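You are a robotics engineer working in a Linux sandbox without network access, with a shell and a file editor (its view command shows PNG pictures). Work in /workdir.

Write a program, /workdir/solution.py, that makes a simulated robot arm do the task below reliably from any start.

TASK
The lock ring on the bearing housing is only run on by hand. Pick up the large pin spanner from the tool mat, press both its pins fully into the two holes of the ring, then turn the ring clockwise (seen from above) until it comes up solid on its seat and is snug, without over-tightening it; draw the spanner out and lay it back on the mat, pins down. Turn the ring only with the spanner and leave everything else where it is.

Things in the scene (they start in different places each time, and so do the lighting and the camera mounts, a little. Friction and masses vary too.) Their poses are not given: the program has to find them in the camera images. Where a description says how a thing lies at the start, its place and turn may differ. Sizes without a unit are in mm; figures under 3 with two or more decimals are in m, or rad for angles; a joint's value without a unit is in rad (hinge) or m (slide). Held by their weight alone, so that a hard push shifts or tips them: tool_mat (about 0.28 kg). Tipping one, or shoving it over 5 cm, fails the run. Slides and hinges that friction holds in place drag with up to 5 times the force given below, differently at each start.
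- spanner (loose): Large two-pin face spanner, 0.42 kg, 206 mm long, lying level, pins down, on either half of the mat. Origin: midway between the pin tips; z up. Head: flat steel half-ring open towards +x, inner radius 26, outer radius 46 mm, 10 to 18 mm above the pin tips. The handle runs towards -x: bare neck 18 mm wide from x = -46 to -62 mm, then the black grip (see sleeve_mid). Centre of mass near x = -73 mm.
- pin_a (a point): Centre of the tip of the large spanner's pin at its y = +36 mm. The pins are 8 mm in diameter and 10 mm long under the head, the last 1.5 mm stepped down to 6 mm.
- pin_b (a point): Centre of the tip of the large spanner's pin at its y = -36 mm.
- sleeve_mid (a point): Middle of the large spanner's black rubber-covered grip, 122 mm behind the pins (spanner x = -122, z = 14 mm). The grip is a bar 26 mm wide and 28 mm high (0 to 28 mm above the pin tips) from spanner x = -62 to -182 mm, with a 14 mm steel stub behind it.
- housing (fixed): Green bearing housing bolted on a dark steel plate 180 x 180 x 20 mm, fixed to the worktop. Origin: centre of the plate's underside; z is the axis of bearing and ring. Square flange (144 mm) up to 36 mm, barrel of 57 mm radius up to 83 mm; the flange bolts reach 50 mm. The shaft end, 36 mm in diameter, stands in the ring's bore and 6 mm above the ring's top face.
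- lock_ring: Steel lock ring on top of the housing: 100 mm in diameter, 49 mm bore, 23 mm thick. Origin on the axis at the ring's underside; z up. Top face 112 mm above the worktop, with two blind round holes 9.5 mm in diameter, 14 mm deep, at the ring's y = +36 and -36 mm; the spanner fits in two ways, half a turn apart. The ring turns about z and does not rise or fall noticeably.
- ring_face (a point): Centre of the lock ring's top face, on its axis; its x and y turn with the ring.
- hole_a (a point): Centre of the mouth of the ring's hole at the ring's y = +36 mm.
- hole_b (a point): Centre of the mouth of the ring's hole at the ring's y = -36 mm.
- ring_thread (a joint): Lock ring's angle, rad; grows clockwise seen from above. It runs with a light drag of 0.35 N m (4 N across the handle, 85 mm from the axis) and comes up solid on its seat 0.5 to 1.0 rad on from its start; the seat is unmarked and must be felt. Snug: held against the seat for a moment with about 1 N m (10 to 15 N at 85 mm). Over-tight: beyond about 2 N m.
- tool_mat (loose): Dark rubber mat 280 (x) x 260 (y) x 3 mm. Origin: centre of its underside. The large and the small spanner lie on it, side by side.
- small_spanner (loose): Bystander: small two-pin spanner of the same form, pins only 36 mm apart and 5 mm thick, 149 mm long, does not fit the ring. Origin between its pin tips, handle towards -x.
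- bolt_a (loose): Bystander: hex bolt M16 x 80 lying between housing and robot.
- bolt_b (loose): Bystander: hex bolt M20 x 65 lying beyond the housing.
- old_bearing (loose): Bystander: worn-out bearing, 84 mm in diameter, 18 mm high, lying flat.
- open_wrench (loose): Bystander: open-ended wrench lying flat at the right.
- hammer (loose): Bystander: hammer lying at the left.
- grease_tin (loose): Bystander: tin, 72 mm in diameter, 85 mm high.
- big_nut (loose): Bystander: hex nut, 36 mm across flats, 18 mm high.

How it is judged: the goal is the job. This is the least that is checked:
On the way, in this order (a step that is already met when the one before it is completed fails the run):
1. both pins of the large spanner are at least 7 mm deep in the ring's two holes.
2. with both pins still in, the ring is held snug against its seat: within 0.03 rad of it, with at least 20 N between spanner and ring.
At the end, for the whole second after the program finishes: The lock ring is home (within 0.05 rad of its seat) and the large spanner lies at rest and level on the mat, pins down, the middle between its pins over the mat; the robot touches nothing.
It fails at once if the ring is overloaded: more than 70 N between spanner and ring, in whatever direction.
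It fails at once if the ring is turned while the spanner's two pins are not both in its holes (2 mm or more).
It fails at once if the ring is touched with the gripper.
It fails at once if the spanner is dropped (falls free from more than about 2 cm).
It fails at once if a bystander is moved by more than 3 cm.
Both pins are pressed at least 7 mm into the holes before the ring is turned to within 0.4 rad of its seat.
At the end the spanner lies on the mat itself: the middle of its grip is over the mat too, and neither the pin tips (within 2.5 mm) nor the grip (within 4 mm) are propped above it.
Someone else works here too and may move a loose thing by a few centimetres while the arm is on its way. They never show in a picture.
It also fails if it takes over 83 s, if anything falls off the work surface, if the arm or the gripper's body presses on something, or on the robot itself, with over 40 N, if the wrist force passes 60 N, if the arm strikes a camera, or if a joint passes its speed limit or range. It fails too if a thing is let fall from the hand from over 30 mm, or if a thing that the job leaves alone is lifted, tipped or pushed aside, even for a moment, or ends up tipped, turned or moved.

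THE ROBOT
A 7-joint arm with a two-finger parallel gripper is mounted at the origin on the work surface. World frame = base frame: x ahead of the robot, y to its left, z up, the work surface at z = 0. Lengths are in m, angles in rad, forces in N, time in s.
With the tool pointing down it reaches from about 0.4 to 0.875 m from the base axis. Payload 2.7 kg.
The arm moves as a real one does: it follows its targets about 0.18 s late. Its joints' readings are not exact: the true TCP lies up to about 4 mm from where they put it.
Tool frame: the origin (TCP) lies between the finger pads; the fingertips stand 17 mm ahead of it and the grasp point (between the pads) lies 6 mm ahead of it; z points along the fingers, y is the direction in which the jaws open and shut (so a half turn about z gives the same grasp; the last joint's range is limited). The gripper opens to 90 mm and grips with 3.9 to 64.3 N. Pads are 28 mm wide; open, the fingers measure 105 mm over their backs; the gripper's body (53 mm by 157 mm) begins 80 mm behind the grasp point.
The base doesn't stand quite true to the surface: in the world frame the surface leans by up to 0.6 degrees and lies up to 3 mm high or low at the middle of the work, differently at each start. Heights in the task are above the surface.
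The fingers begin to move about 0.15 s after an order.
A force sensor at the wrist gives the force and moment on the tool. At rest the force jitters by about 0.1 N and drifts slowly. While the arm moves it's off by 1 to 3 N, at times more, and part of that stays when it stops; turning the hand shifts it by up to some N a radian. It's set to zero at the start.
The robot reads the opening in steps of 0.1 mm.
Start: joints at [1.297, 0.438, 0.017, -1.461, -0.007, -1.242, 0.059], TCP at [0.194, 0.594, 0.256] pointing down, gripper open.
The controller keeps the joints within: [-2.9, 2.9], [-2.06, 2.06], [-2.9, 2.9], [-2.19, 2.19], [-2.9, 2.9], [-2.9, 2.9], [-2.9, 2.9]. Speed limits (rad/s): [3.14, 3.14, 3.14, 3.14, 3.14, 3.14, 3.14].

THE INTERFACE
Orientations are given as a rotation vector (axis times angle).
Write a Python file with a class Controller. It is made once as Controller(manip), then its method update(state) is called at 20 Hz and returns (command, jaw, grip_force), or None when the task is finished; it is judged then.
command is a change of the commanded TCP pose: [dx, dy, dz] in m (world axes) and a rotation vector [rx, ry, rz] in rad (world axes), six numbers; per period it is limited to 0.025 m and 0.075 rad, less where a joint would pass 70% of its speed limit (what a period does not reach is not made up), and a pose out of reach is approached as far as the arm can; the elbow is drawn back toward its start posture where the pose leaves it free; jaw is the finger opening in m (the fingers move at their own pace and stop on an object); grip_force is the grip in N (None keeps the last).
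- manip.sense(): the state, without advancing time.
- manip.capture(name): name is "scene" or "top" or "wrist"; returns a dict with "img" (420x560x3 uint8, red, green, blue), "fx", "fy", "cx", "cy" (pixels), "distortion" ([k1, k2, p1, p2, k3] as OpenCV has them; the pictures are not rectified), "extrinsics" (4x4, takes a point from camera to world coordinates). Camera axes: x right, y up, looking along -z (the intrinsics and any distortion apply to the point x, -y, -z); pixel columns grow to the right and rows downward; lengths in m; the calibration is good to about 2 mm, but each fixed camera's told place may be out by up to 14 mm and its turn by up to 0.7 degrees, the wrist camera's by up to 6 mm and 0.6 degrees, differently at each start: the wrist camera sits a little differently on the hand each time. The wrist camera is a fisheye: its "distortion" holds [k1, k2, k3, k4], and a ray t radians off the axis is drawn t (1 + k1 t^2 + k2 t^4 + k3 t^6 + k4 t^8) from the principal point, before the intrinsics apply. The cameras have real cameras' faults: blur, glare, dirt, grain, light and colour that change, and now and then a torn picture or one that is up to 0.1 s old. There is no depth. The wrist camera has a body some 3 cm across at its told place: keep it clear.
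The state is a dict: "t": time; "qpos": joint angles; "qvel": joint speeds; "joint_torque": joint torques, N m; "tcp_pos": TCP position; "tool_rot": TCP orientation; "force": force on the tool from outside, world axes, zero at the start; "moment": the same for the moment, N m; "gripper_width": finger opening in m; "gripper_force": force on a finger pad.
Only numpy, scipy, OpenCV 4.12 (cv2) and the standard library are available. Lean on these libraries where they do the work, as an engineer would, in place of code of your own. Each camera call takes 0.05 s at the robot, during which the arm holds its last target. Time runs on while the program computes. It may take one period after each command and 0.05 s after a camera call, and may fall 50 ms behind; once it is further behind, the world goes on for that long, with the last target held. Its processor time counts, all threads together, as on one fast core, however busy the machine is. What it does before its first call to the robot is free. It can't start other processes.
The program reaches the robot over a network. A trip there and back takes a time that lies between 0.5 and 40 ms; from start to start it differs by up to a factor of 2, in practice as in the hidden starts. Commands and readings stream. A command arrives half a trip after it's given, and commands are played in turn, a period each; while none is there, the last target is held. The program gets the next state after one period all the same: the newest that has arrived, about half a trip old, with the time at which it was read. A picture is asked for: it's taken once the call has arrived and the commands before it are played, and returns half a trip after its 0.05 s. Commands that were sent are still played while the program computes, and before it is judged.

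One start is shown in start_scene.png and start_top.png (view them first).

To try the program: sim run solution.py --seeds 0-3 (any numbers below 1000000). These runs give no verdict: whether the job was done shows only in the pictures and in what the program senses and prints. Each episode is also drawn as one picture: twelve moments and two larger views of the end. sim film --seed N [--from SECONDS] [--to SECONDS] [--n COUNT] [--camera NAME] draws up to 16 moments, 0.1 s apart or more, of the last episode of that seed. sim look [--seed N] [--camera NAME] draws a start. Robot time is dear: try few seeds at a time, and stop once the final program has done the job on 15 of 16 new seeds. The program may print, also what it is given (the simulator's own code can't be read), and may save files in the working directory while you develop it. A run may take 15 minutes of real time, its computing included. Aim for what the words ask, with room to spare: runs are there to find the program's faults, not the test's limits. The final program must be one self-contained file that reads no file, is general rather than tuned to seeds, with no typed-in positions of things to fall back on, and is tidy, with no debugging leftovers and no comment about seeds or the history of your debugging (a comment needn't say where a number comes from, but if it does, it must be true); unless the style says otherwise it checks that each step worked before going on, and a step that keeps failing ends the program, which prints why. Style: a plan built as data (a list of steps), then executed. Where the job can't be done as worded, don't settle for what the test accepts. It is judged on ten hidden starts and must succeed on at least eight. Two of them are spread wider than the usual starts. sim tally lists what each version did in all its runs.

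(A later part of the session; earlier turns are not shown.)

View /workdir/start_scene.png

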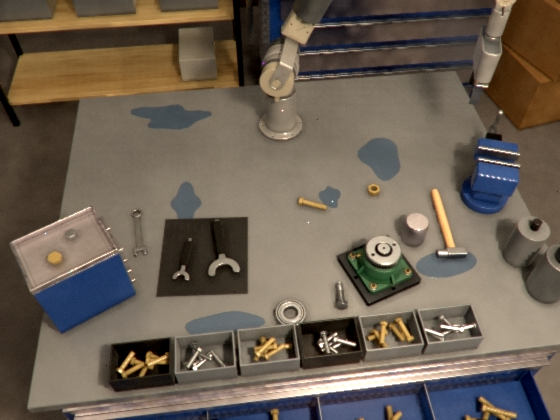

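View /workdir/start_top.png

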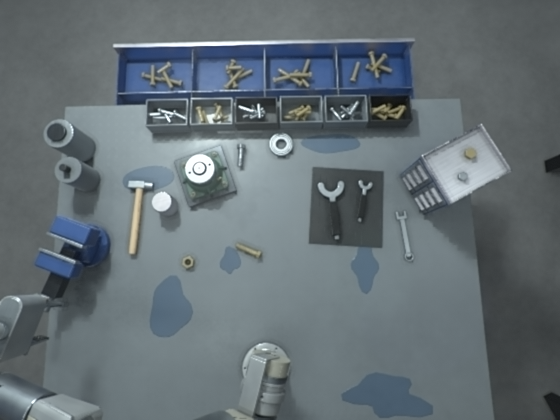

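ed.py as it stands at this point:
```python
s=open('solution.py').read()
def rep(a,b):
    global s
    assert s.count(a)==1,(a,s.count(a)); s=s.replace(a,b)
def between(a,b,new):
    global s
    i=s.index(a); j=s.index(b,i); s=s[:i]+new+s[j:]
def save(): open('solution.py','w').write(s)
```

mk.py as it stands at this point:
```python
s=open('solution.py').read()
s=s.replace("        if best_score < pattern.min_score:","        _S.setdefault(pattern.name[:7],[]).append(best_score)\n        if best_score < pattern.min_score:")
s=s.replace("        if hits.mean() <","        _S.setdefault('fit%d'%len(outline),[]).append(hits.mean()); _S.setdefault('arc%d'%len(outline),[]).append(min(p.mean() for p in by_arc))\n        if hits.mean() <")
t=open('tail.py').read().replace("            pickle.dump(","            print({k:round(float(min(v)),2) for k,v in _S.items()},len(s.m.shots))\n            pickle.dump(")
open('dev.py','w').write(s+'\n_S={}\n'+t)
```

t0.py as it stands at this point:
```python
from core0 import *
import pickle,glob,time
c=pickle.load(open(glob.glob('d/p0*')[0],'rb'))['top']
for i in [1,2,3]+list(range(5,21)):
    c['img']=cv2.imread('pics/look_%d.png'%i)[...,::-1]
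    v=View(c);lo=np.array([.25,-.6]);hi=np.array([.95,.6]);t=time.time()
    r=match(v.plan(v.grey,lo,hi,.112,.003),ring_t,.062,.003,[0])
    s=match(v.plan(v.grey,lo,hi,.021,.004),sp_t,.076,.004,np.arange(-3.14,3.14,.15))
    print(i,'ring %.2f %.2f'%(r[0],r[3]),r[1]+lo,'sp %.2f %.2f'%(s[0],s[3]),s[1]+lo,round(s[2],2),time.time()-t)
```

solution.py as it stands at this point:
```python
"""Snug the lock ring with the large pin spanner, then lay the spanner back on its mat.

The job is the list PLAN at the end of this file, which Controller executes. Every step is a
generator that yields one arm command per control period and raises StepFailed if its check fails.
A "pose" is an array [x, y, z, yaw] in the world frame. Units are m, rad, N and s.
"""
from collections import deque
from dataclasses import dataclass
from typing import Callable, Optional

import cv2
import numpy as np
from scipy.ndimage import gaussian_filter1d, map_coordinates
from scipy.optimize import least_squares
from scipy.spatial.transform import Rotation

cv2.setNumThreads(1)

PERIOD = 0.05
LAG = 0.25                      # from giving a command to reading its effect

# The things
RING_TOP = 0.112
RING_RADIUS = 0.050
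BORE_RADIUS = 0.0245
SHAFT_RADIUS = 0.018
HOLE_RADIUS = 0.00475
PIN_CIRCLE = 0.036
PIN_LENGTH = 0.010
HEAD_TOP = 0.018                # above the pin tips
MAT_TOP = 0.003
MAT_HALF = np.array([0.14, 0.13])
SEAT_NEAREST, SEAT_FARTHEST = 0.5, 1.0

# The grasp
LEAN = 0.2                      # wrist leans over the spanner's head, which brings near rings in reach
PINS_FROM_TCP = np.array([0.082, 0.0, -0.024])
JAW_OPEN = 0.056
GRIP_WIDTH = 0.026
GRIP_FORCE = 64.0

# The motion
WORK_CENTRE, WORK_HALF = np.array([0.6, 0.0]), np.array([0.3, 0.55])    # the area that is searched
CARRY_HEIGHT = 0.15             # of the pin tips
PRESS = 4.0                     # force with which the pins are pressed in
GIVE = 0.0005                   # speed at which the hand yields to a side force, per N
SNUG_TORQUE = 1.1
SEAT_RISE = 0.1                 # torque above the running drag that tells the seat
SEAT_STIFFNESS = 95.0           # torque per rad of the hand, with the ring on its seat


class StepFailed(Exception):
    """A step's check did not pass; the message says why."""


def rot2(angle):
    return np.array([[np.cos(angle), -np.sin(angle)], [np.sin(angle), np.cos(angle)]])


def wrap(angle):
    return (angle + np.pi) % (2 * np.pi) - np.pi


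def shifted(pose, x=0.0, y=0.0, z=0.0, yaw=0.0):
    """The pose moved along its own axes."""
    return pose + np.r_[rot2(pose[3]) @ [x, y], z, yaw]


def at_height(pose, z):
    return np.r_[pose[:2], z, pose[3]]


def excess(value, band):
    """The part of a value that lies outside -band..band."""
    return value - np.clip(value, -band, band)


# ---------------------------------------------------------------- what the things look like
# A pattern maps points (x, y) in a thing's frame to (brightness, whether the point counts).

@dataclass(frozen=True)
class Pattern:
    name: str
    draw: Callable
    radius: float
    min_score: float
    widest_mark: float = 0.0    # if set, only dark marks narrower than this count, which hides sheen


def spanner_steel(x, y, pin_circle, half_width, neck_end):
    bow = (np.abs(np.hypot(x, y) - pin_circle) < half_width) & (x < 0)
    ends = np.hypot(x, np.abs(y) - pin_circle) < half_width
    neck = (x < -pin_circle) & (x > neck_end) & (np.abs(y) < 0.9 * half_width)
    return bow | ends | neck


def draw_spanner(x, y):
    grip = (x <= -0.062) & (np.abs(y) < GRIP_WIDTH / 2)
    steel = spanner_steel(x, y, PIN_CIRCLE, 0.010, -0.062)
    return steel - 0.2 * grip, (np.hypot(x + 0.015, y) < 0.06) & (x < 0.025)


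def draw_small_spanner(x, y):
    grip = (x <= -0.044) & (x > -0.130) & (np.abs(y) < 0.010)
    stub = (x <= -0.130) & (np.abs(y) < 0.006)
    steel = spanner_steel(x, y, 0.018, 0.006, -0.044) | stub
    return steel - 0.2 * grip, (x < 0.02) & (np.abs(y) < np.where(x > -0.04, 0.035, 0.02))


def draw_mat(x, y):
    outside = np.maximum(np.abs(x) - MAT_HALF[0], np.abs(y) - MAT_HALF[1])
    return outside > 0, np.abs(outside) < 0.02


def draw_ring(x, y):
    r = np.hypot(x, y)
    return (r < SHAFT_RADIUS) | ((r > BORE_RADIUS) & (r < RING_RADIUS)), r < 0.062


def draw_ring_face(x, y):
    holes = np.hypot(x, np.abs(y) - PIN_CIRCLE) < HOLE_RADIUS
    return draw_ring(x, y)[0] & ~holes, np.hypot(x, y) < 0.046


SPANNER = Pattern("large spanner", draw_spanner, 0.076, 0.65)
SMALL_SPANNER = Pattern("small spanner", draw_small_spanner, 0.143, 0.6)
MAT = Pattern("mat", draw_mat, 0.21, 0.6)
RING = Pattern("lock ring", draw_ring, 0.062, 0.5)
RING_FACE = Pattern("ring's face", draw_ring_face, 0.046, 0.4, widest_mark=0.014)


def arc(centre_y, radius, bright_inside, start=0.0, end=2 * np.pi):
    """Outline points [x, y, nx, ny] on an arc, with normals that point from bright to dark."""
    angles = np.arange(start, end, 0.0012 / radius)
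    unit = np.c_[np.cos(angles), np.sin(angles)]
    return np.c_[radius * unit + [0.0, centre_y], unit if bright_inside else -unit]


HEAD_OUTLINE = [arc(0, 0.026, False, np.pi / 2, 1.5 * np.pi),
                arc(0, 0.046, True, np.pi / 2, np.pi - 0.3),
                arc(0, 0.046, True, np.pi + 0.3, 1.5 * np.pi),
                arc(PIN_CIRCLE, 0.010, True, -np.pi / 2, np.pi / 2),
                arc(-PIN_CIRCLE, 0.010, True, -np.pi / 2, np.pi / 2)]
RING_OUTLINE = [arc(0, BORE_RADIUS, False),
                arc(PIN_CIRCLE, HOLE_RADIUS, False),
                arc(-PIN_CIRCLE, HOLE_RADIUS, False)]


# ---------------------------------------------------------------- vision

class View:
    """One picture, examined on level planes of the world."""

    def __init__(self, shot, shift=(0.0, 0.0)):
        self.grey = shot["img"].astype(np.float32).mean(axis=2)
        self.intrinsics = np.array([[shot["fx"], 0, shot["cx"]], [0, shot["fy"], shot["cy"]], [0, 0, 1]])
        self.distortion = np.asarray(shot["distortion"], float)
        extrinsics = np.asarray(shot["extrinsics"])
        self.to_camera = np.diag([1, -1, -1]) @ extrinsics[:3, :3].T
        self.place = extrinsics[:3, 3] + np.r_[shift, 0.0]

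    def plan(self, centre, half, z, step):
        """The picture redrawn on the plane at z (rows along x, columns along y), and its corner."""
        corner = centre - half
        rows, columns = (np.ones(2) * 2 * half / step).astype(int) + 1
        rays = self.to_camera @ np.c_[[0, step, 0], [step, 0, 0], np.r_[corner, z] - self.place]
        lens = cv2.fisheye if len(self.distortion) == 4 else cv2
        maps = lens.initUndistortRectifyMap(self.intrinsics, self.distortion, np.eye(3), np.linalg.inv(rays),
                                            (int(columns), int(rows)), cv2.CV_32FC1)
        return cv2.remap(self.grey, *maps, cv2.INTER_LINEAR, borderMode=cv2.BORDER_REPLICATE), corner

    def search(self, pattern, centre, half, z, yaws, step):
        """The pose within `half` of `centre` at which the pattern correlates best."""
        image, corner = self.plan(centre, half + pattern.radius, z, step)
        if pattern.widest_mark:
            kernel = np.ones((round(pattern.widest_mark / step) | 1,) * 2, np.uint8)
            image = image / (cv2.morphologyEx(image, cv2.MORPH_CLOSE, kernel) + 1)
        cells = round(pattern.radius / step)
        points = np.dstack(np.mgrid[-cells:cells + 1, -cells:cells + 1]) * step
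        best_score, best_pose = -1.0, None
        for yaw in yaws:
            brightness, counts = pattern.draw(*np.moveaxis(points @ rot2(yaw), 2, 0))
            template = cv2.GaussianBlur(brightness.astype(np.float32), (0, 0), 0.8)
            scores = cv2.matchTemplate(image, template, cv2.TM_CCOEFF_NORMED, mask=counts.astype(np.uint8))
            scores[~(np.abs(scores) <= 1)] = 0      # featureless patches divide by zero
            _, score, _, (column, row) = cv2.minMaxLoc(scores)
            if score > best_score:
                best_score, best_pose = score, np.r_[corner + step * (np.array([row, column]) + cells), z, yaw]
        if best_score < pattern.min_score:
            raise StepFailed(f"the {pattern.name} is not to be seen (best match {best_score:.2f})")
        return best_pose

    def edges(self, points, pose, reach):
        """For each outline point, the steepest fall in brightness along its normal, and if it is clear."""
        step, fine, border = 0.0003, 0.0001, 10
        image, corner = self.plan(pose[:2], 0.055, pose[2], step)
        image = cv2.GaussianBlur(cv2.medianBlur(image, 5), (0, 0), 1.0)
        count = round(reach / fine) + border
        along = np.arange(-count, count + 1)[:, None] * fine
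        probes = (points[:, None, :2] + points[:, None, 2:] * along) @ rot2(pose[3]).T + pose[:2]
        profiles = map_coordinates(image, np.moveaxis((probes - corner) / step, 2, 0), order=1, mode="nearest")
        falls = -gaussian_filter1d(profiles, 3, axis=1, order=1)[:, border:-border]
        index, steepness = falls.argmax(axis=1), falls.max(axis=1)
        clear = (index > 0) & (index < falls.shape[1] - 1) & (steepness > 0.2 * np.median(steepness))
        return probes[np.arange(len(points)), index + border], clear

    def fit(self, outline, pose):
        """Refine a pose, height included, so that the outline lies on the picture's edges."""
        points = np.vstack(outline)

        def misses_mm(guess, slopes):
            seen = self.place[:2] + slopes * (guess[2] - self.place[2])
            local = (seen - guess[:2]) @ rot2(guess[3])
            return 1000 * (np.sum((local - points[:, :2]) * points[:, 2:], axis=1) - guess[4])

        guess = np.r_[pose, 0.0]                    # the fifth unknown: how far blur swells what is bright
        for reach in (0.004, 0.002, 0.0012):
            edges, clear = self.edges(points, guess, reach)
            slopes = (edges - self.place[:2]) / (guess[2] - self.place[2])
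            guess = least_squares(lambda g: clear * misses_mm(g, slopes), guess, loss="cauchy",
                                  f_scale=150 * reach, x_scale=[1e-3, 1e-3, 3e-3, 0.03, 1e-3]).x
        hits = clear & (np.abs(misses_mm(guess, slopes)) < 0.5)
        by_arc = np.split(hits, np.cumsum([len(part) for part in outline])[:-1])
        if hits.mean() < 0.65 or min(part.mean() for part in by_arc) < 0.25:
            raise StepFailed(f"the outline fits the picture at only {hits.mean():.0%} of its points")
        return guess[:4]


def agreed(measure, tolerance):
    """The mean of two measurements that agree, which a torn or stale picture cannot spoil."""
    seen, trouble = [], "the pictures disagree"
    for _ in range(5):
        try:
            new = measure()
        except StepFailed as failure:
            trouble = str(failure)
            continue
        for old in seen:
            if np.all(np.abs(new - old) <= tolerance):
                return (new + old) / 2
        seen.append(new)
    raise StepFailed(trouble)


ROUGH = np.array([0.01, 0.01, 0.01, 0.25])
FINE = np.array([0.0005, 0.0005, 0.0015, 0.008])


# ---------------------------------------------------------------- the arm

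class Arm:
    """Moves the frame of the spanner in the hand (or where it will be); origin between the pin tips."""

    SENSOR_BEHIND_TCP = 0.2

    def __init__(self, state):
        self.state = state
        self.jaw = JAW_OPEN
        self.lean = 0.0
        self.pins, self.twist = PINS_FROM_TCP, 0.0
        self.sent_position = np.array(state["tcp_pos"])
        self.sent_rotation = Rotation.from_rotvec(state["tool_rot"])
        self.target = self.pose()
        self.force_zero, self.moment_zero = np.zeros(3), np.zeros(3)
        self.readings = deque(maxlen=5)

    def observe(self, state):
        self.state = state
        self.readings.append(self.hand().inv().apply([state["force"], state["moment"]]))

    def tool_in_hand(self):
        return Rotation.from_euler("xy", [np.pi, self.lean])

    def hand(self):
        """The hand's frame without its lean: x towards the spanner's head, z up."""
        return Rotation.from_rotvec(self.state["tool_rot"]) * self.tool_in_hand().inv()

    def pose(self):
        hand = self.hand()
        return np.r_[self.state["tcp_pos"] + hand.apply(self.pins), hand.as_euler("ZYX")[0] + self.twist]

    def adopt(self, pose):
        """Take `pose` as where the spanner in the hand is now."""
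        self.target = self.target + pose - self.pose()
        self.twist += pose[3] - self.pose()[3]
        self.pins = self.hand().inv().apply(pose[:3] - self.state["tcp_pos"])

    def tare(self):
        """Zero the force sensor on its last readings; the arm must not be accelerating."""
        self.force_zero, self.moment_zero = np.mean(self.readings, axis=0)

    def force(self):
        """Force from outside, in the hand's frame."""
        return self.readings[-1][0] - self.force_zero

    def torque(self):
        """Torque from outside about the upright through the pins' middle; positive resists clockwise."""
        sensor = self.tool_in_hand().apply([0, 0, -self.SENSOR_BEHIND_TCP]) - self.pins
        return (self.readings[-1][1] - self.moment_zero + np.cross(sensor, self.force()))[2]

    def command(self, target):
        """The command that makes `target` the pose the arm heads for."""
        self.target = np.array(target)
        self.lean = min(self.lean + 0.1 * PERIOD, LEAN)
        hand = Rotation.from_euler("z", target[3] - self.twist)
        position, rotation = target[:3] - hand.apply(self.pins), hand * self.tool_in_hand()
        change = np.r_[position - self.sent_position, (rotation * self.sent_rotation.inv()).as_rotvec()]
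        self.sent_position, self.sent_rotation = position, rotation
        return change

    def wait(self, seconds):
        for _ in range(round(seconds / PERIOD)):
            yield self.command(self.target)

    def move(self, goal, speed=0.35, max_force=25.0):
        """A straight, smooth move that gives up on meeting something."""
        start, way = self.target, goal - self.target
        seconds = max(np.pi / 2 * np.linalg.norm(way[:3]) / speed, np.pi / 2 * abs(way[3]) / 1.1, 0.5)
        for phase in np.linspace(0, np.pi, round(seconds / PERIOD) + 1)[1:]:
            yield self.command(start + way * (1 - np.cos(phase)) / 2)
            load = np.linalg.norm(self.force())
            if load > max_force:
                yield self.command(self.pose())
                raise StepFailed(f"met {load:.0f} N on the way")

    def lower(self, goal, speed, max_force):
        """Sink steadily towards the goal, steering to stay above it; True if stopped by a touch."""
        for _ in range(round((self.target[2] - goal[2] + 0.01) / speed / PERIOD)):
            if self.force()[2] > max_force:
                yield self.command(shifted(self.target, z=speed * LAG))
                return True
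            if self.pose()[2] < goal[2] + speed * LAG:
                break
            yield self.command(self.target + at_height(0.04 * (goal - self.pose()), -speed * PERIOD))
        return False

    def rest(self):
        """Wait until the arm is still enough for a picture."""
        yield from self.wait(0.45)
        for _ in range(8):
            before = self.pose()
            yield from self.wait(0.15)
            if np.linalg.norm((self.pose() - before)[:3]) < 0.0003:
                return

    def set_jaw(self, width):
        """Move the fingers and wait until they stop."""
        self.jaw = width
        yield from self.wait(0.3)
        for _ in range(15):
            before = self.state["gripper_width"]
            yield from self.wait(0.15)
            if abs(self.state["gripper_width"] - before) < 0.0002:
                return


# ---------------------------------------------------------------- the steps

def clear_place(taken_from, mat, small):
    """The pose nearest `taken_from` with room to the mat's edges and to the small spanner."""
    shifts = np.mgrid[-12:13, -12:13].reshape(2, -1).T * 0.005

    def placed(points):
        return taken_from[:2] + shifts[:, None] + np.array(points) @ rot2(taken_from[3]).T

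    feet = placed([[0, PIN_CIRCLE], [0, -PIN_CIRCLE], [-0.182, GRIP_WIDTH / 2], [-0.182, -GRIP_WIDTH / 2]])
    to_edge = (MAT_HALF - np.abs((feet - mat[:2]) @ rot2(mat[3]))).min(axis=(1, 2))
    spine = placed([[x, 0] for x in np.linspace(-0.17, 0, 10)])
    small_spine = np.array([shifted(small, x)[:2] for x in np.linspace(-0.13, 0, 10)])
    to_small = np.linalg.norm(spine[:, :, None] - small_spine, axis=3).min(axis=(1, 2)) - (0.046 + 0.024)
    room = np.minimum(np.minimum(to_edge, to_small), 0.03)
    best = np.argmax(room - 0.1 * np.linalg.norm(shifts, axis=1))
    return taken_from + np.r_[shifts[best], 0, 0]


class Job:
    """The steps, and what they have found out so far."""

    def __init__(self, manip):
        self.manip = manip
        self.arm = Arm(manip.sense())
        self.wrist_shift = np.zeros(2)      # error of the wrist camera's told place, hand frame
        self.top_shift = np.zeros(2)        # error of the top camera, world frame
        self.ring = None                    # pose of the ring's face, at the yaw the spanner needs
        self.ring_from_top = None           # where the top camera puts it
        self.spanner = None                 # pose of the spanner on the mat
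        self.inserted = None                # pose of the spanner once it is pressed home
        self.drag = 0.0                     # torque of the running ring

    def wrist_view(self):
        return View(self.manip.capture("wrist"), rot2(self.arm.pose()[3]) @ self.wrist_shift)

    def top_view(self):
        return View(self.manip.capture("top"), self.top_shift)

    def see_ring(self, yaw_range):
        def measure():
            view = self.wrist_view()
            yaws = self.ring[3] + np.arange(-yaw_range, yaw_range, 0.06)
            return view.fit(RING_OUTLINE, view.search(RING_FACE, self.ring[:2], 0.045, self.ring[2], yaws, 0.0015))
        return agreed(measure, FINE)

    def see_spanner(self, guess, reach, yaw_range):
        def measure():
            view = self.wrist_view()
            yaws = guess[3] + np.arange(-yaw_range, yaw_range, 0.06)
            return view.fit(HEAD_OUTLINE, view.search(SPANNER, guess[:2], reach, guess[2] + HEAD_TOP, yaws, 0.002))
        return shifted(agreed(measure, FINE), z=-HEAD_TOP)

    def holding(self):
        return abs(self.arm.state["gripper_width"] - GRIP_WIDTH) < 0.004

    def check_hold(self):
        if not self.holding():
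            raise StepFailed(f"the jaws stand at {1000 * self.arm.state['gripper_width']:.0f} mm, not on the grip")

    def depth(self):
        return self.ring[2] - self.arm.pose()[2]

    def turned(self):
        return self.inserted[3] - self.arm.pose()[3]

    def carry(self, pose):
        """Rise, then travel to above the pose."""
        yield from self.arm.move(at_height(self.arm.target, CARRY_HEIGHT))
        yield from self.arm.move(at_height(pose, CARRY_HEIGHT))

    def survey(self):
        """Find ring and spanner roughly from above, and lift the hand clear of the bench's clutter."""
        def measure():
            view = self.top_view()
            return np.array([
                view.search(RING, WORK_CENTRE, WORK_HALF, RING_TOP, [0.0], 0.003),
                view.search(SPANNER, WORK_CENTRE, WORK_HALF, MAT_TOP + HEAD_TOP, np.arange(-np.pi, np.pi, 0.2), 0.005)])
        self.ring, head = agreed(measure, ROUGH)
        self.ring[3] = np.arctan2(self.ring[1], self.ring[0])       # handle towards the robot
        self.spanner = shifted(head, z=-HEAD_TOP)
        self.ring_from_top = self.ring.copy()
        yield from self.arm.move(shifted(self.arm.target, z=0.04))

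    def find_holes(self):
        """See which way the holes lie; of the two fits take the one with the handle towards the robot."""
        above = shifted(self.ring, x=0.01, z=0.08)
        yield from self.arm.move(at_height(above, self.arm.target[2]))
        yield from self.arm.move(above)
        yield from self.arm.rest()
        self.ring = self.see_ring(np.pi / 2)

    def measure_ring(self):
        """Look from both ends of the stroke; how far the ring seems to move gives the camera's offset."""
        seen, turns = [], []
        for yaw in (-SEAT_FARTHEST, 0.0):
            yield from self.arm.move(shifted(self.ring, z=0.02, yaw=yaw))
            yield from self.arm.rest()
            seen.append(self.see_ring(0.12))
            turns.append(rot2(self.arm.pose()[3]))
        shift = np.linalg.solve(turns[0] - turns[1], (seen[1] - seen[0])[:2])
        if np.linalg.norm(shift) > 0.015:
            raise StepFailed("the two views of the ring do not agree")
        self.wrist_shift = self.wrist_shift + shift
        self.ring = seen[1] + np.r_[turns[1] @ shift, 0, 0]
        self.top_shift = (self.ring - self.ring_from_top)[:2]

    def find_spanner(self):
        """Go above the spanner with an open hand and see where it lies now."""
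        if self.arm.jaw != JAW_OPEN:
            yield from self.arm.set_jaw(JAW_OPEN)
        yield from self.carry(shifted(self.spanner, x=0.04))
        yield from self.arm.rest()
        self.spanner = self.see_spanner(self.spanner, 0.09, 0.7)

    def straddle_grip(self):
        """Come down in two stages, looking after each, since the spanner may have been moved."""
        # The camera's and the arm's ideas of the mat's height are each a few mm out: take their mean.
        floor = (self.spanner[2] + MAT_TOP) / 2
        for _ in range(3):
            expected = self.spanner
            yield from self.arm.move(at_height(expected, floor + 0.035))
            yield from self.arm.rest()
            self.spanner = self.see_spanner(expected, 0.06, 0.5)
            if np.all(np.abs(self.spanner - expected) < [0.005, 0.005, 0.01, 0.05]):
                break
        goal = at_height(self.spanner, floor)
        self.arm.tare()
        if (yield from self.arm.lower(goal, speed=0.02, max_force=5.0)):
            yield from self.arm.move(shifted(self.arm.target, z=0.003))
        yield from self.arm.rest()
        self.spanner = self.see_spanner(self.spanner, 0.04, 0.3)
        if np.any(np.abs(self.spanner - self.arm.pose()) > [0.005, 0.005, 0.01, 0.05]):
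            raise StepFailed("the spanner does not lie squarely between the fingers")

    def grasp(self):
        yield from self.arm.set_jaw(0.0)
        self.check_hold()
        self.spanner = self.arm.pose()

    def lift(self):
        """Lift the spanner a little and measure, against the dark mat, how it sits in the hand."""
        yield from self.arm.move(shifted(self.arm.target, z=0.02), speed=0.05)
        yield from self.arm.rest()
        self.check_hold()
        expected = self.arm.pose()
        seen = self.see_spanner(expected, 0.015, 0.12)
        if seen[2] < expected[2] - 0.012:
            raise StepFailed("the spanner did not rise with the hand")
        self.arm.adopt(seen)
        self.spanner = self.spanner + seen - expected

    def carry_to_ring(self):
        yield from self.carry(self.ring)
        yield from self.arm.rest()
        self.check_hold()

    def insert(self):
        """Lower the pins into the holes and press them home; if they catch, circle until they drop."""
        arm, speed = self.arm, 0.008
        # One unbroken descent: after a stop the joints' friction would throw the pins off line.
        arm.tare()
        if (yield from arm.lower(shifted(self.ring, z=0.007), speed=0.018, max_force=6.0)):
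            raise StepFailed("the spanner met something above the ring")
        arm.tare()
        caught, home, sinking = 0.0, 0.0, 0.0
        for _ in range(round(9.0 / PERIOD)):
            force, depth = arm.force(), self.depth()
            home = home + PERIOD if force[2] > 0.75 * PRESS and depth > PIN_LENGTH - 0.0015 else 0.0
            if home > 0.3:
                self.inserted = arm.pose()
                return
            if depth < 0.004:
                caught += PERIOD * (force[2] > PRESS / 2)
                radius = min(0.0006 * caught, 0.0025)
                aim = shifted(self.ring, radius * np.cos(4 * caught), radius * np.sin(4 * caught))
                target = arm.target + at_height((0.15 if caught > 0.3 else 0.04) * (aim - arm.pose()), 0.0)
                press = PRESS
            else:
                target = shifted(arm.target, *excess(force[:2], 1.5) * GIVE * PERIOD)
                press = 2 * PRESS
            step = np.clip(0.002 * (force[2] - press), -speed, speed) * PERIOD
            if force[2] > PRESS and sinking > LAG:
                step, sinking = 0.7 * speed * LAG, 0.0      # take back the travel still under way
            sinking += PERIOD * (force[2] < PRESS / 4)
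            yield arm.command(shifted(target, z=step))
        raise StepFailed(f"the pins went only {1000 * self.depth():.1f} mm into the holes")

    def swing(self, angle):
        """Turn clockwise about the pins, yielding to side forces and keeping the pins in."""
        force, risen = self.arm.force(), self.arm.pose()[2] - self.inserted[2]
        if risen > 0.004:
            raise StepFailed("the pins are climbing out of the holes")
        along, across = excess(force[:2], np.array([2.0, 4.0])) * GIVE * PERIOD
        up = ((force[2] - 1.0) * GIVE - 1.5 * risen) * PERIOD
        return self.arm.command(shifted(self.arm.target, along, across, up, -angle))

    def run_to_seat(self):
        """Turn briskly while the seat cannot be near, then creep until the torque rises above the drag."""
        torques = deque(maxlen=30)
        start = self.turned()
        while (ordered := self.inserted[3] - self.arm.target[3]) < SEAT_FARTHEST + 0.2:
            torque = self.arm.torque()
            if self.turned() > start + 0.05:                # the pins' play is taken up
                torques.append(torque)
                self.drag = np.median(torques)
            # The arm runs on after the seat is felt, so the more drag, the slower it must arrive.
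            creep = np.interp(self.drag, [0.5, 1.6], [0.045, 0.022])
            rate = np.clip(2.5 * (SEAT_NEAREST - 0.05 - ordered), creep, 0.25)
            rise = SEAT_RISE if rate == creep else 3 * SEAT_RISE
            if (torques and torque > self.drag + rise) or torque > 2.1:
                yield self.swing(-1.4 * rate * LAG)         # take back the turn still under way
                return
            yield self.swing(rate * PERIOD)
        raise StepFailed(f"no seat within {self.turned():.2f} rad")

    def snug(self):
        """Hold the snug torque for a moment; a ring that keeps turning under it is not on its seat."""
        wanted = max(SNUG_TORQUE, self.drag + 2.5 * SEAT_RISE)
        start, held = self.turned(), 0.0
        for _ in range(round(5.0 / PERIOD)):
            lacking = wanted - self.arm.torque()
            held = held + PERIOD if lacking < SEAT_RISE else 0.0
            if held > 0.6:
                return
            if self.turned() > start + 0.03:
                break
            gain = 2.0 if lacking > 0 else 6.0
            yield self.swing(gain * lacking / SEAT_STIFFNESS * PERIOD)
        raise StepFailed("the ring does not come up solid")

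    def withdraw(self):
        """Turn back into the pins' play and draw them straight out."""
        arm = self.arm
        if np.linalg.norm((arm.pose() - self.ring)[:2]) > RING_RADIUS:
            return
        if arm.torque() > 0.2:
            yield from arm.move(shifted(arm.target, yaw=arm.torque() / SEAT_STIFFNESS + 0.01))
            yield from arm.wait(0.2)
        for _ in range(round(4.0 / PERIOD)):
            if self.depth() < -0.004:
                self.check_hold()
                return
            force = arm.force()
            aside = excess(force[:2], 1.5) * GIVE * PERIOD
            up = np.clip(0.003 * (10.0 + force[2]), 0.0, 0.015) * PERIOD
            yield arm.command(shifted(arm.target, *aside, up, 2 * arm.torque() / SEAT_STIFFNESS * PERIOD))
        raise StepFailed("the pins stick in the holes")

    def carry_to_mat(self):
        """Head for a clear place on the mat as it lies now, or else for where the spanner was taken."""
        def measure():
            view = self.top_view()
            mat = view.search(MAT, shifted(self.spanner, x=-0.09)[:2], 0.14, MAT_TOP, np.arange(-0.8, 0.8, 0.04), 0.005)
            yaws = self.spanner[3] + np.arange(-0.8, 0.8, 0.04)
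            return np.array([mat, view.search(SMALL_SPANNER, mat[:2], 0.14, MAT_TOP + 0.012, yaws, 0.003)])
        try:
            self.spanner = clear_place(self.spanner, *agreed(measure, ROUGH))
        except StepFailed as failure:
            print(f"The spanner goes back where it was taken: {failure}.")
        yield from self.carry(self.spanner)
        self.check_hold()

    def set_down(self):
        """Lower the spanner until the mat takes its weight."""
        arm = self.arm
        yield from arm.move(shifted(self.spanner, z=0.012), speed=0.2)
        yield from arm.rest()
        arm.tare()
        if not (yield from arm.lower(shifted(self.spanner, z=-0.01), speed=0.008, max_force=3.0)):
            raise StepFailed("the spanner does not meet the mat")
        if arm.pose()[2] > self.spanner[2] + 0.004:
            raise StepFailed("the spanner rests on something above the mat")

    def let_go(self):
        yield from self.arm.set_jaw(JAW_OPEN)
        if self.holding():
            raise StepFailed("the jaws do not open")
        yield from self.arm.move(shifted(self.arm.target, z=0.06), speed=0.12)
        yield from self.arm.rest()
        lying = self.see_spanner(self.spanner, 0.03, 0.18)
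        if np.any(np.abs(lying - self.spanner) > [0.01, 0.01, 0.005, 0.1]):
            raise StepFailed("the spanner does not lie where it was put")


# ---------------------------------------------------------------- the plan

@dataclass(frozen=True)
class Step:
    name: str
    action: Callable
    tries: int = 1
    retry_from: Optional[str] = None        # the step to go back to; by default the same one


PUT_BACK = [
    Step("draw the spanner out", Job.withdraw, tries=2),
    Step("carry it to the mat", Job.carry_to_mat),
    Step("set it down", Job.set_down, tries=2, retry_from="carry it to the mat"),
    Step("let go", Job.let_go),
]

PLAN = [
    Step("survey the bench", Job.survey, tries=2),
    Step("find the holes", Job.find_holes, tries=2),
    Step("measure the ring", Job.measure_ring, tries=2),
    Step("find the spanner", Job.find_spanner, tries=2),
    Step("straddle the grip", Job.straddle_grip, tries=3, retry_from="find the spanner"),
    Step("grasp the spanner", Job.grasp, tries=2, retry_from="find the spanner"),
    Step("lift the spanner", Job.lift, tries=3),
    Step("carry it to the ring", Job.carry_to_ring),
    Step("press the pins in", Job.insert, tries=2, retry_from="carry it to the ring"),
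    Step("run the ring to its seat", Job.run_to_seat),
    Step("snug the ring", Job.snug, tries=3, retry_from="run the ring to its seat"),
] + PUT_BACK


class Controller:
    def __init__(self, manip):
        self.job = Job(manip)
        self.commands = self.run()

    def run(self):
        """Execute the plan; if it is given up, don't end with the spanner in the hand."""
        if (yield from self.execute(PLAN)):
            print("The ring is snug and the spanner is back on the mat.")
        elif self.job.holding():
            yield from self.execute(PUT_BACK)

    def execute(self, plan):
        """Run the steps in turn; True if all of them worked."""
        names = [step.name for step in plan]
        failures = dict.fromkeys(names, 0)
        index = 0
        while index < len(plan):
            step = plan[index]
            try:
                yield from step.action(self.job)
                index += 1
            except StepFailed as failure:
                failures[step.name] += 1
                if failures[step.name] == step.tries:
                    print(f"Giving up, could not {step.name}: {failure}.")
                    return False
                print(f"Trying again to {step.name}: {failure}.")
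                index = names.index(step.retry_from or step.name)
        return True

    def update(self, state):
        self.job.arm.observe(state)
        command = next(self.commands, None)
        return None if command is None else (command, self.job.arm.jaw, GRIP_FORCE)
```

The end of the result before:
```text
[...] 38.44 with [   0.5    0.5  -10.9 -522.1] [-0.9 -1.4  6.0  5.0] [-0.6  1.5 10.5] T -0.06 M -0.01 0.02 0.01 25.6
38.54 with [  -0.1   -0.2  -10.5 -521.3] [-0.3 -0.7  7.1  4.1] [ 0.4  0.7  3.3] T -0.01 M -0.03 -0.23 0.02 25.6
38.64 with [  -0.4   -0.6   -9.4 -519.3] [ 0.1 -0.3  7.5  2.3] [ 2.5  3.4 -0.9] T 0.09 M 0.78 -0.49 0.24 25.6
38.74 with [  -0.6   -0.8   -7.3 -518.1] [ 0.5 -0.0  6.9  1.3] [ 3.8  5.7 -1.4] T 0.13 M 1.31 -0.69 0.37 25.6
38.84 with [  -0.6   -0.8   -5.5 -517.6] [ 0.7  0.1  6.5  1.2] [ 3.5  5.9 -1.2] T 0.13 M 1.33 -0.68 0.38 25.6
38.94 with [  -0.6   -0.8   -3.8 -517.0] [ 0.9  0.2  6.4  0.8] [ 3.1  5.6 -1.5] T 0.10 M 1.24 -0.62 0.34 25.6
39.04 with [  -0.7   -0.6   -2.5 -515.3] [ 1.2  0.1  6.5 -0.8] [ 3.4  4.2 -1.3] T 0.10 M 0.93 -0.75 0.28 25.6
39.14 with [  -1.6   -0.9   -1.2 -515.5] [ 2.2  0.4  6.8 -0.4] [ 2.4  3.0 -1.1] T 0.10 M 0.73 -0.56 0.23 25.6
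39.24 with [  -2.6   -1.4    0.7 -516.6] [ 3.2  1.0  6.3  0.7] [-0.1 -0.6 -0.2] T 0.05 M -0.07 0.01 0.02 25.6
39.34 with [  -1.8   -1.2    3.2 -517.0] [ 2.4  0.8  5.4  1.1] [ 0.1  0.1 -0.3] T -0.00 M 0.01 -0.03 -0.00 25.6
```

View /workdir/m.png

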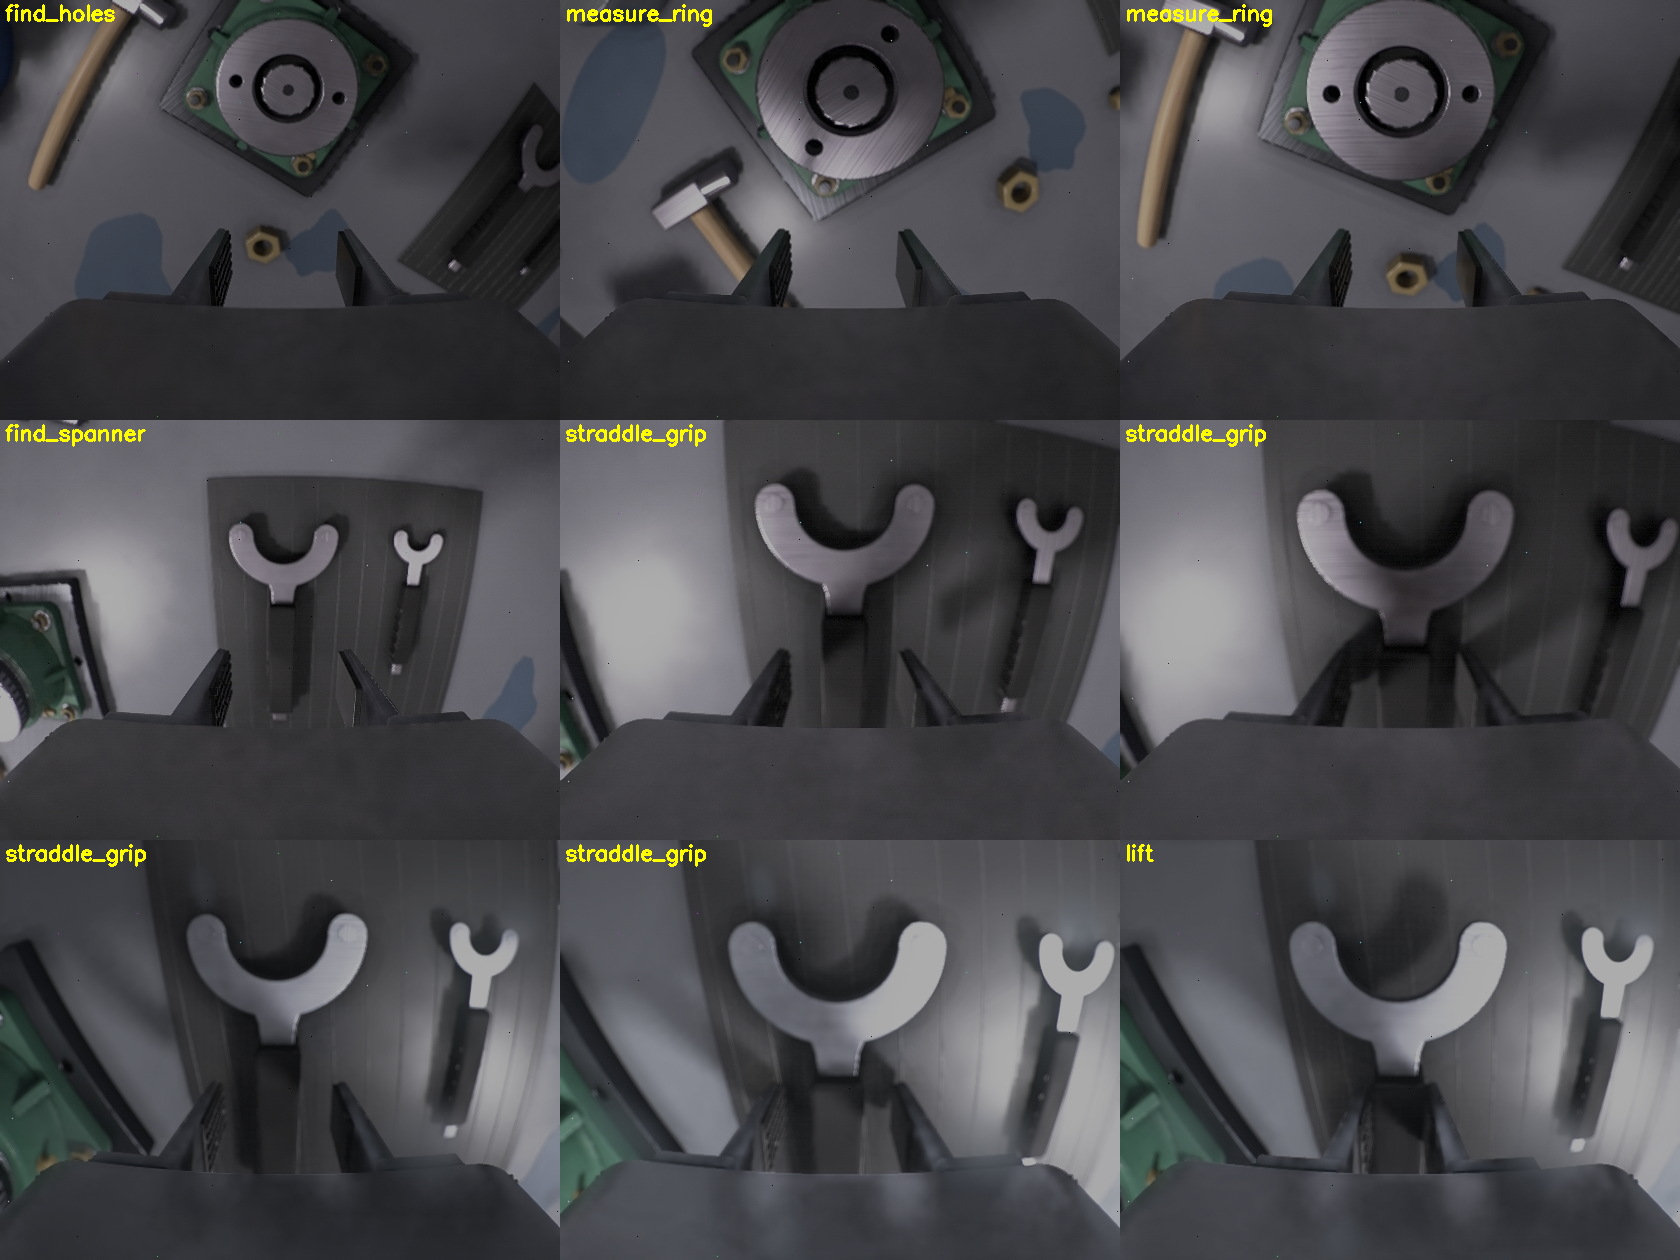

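```bash
cd /workdir; cat > e3.py <<'E'
from ed import *
rep('''    widest_mark: float = 0.0    # if set, only dark marks narrower than this count, which hides sheen
''','')
rep(", 0.4, widest_mark=0.014)",", 0.4)")
between("        if pattern.widest_mark:","        cells = round","        image = local_contrast(image, step)\n")
rep("template = cv2.GaussianBlur(brightness.astype(np.float32), (0, 0), 0.8)","template = local_contrast(60 + 50 * brightness.astype(np.float32), step)")
rep('''class View:''','''def local_contrast(image, step):
    """How much brighter each pixel is than its surroundings, squashed so that shade and glare drop out."""
    level = np.log(cv2.GaussianBlur(image, (0, 0), 0.7) + 10)
    return np.tanh((level - cv2.GaussianBlur(level, (0, 0), 0.008 / step)) / 0.15)


class View:''')
rep("GIVE = 0.0005 ","COMPLIANCE = 0.00015            # distance by which the hand yields while turning, per N\nGIVE = 0.0005 ")
rep("speed at which the hand yields to a side force, per N","speed at which it yields sideways while the pins slide, per N")
between("    def swing(","    def run_to_seat(",'''    def swing(self, angle):
        """Turn clockwise about the ring's axis, yielding like a spring and keeping the pins in."""
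        arm = self.arm
        if self.risen() > PIN_LENGTH / 2:
            raise StepFailed("the pins are climbing out of the holes")
        centred = np.r_[self.ring[:2], self.inserted[2] - self.risen(), arm.target[3]]
        yielded = shifted(centred, *COMPLIANCE * arm.force())
        return arm.command(shifted(arm.target + 0.15 * (yielded - arm.target), yaw=-angle))

''')
rep('''    def turned(self):''','''    def risen(self):
        return self.arm.pose()[2] - self.inserted[2]

    def turned(self):''')
rep("np.interp(self.drag, [0.5, 1.6], [0.045, 0.022])","np.interp(self.drag, [0.4, 1.0, 1.6], [0.045, 0.028, 0.022])")
rep("-1.4 * rate * LAG","-1.3 * rate * LAG")
rep("gain = 2.0 if lacking","gain = 3.5 if lacking")
rep("if lacking < SEAT_RISE else 0.0","if lacking < SEAT_RISE and self.risen() < 0.002 else 0.0")
save()
E
python3 e3.py; python3 mk.py
cat > off.py <<'E'
import dev as S, pickle,glob,numpy as np,dataclasses,cv2
np.set_printoptions(precision=1,suppress=True,linewidth=200)
def P(p): return dataclasses.replace(p,min_score=-1)
def sc(p): return S._S[p.name[:7]][-1]
for f in sorted(glob.glob('d/r_*')):
    log,sh,job,_=pickle.load(open(f,'rb')); out=[]
    for t,n,c in sh[::2][:12]:
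        v=S.View(c)
        try:
          if t=='survey':
            a=v.search(P(S.RING),S.WORK_CENTRE,S.WORK_HALF,.112,[0.],.003); s1=sc(S.RING)
            b=v.search(P(S.SPANNER),S.WORK_CENTRE,S.WORK_HALF,.021,np.arange(-np.pi,np.pi,.2),.005); out.append('top %.2f/%d %.2f/%d'%(s1,1e3*np.linalg.norm((a-job['ring'])[:2]),sc(S.SPANNER),1e3*np.linalg.norm((b-job['spanner'])[:2])))
          elif t in('find_holes','measure_ring'):
            a=v.search(P(S.RING_FACE),job['ring'][:2],.045,.112,job['ring'][3]+np.arange(-1.5,1.6,.06),.0015); b=v.fit(S.RING_OUTLINE,a); out.append('r %.2f/%.2f'%(sc(S.RING_FACE),a[3]-job['ring'][3]))
          elif t=='carry_to_mat':
            a=v.search(P(S.MAT),S.shifted(job['spanner'],-.09)[:2],.14,.003,np.arange(-.8,.8,.04),.005);v.search(P(S.SMALL_SPANNER),a[:2],.14,.015,np.arange(-.8,.8,.04),.003); out.append('mat %.2f %.2f'%(sc(S.MAT),sc(S.SMALL_SPANNER)))
          else:
            a=v.search(P(S.SPANNER),job['spanner'][:2],.09,.021 if t=='find_spanner' else job['spanner'][2]+.018+.02*(t=='lift'),np.arange(-.7,.7,.06),.002); s1=sc(S.SPANNER); b=v.fit(S.HEAD_OUTLINE,a); out.append('s %.2f/%.2f/%.2f'%(s1,S._S['fit5'][-1],S._S['arc5'][-1]))
        except S.StepFailed as e: out.append('FAIL '+t+str(e))
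    print(f[4:-4],' | '.join(out))
c=pickle.load(open(glob.glob('d/p0*')[0],'rb'))['top']
for i in [1,2,3]+list(range(5,21)):
    c['img']=cv2.imread('pics/look_%d.png'%i)[...,::-1]; v=S.View(c)
    a=v.search(P(S.RING),S.WORK_CENTRE,S.WORK_HALF,.112,[0.],.003); s1=sc(S.RING)
    b=v.search(P(S.SPANNER),S.WORK_CENTRE,S.WORK_HALF,.021,np.arange(-np.pi,np.pi,.2),.005); s2=sc(S.SPANNER)
    v.search(P(S.RING),np.array([.6,-.25]),np.array([.3,.3]),.112,[0.],.003)
    v.search(P(S.SPANNER),np.array([.6,.28]),np.array([.3,.28]),.021,np.arange(-np.pi,np.pi,.2),.005)
    print(i,a*1000,'%.2f (%.2f)'%(s1,sc(S.RING)),b*1000,'%.2f (%.2f)'%(s2,sc(S.SPANNER)))
E
python3 off.py
```

```text
28592 top 0.87/7 0.84/7 | r 0.88/0.00 | r 0.88/0.00 | r 0.89/0.00 | s 0.90/0.92/0.67 | s 0.88/0.99/0.93 | s 0.84/0.99/0.96 | s 0.87/1.00/0.96 | mat 0.86 0.69 | s 0.90/0.99/0.96
29068 top 0.82/7 0.84/13 | r 0.88/0.00 | r 0.85/0.00 | r 0.84/0.00 | s 0.90/0.94/0.86 | s 0.88/0.91/0.76 | s 0.82/0.89/0.73 | s 0.83/1.00/1.00 | mat 0.81 0.83 | s 0.88/0.92/0.76
34995 top 0.82/23 0.84/25 | r 0.89/0.00 | r 0.86/0.00 | r 0.89/0.00 | s 0.91/0.99/0.89 | s 0.90/1.00/1.00 | s 0.89/0.99/0.96 | s 0.88/1.00/1.00 | s 0.88/1.00/0.98
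5924 top 0.87/0 0.87/5 | r 0.91/0.00 | r 0.88/0.00 | r 0.88/0.00 | s 0.92/0.88/0.72 | s 0.93/0.99/0.96 | s 0.91/1.00/1.00 | s 0.90/1.00/1.00 | mat 0.86 0.85 | s 0.92/0.94/0.81
65126 top 0.74/3 0.86/0 | r 0.86/0.00 | r 0.84/0.00 | r 0.83/0.00 | s 0.87/0.92/0.78 | s 0.86/0.92/0.67 | s 0.81/0.99/0.96 | s 0.81/0.99/0.96 | s 0.81/0.99/0.96 | s 0.87/0.90/0.63 | s 0.86/0.96/0.88 | s 0.81/0.98/0.96
81663 top 0.88/15 0.86/14 | r 0.89/0.00 | r 0.82/0.00 | r 0.82/0.00 | r 0.82/0.00 | r 0.81/0.00 | r 0.83/0.00 | r 0.88/0.00 | FAIL find_spannerthe outline fits the picture at only 79% of its points | s 0.92/0.90/0.55 | s 0.92/0.96/0.82 | s 0.92/1.00/1.00
89983 top 0.86/6 0.85/8 | r 0.86/0.00 | r 0.88/0.00 | r 0.88/0.00 | s 0.88/0.86/0.67 | s 0.87/1.00/1.00 | s 0.84/1.00/1.00 | s 0.85/1.00/1.00 | mat 0.87 0.80 | s 0.88/0.99/0.96
96462 top 0.86/3 0.85/12 | r 0.92/0.00 | r 0.89/0.00 | r 0.92/0.00 | s 0.88/0.95/0.81 | s 0.92/0.91/0.71 | s 0.84/0.89/0.73 | s 0.88/1.00/1.00 | mat 0.88 0.86 | s 0.92/0.93/0.76
1 [466. 114. 112.   0.] 0.82 (0.41) [ 649.  -196.    21.    58.4] 0.84 (0.51)
2 [415. 246. 112.   0.] 0.85 (0.32) [ 534.  -256.    21.  -141.6] 0.84 (0.53)
3 [505. 156. 112.   0.] 0.85 (0.32) [ 534.  -236.    21.    58.4] 0.87 (0.50)
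5 [553. 270. 112.   0.] 0.83 (0.38) [ 654.  -186.    21.    58.4] 0.85 (0.57)
6 [520. 264. 112.   0.] 0.74 (0.38) [ 599.   -51.    21.  -141.6] 0.88 (0.56)
7 [598. 210. 112.   0.] 0.82 (0.44) [ 599.   -96.    21.  -141.6] 0.84 (0.57)
8 [643. 156. 112.   0.] 0.90 (0.38) [ 589.  -231.    21.    58.4] 0.85 (0.54)
9 [565. 126. 112.   0.] 0.85 (0.36) [ 619.  -101.    21.  -141.6] 0.79 (0.54)
10 [586. 183. 112.   0.] 0.81 (0.37) [ 564.  -201.    21.  -341.6] 0.86 (0.50)
11 [616. 174. 112.   0.] 0.82 (0.36) [ 554.  -331.    21.    58.4] 0.84 (0.52)
12 [454. 210. 112.   0.] 0.86 (0.36) [ 519.  -211.    21.   258.4] 0.87 (0.57)
13 [523. 294. 112.   0.] 0.85 (0.39) [ 519.  -136.    21.    58.4] 0.83 (0.53)
14 [625. 120. 112.   0.] 0.87 (0.33) [ 614.  -311.    21.  -141.6] 0.81 (0.53)
15 [538. 276. 112.   0.] 0.84 (0.38) [ 524.  -181.    21.    58.4] 0.88 (0.54)
16 [535. 162. 112.   0.] 0.85 (0.41) [ 579.  -291.    21.  -141.6] 0.81 (0.52)
17 [577. 117. 112.   0.] 0.84 (0.36) [ 559.  -211.    21.  -341.6] 0.84 (0.54)
18 [601. 123. 112.   0.] 0.72 (0.38) [ 614.  -206.    21.  -141.6] 0.82 (0.50)
19 [616. 210. 112.   0.] 0.84 (0.44) [ 579.  -191.    21.    58.4] 0.86 (0.56)
20 [451. 117. 112.   0.] 0.83 (0.39) [ 609.  -121.    21.  -141.6] 0.85 (0.53)
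```

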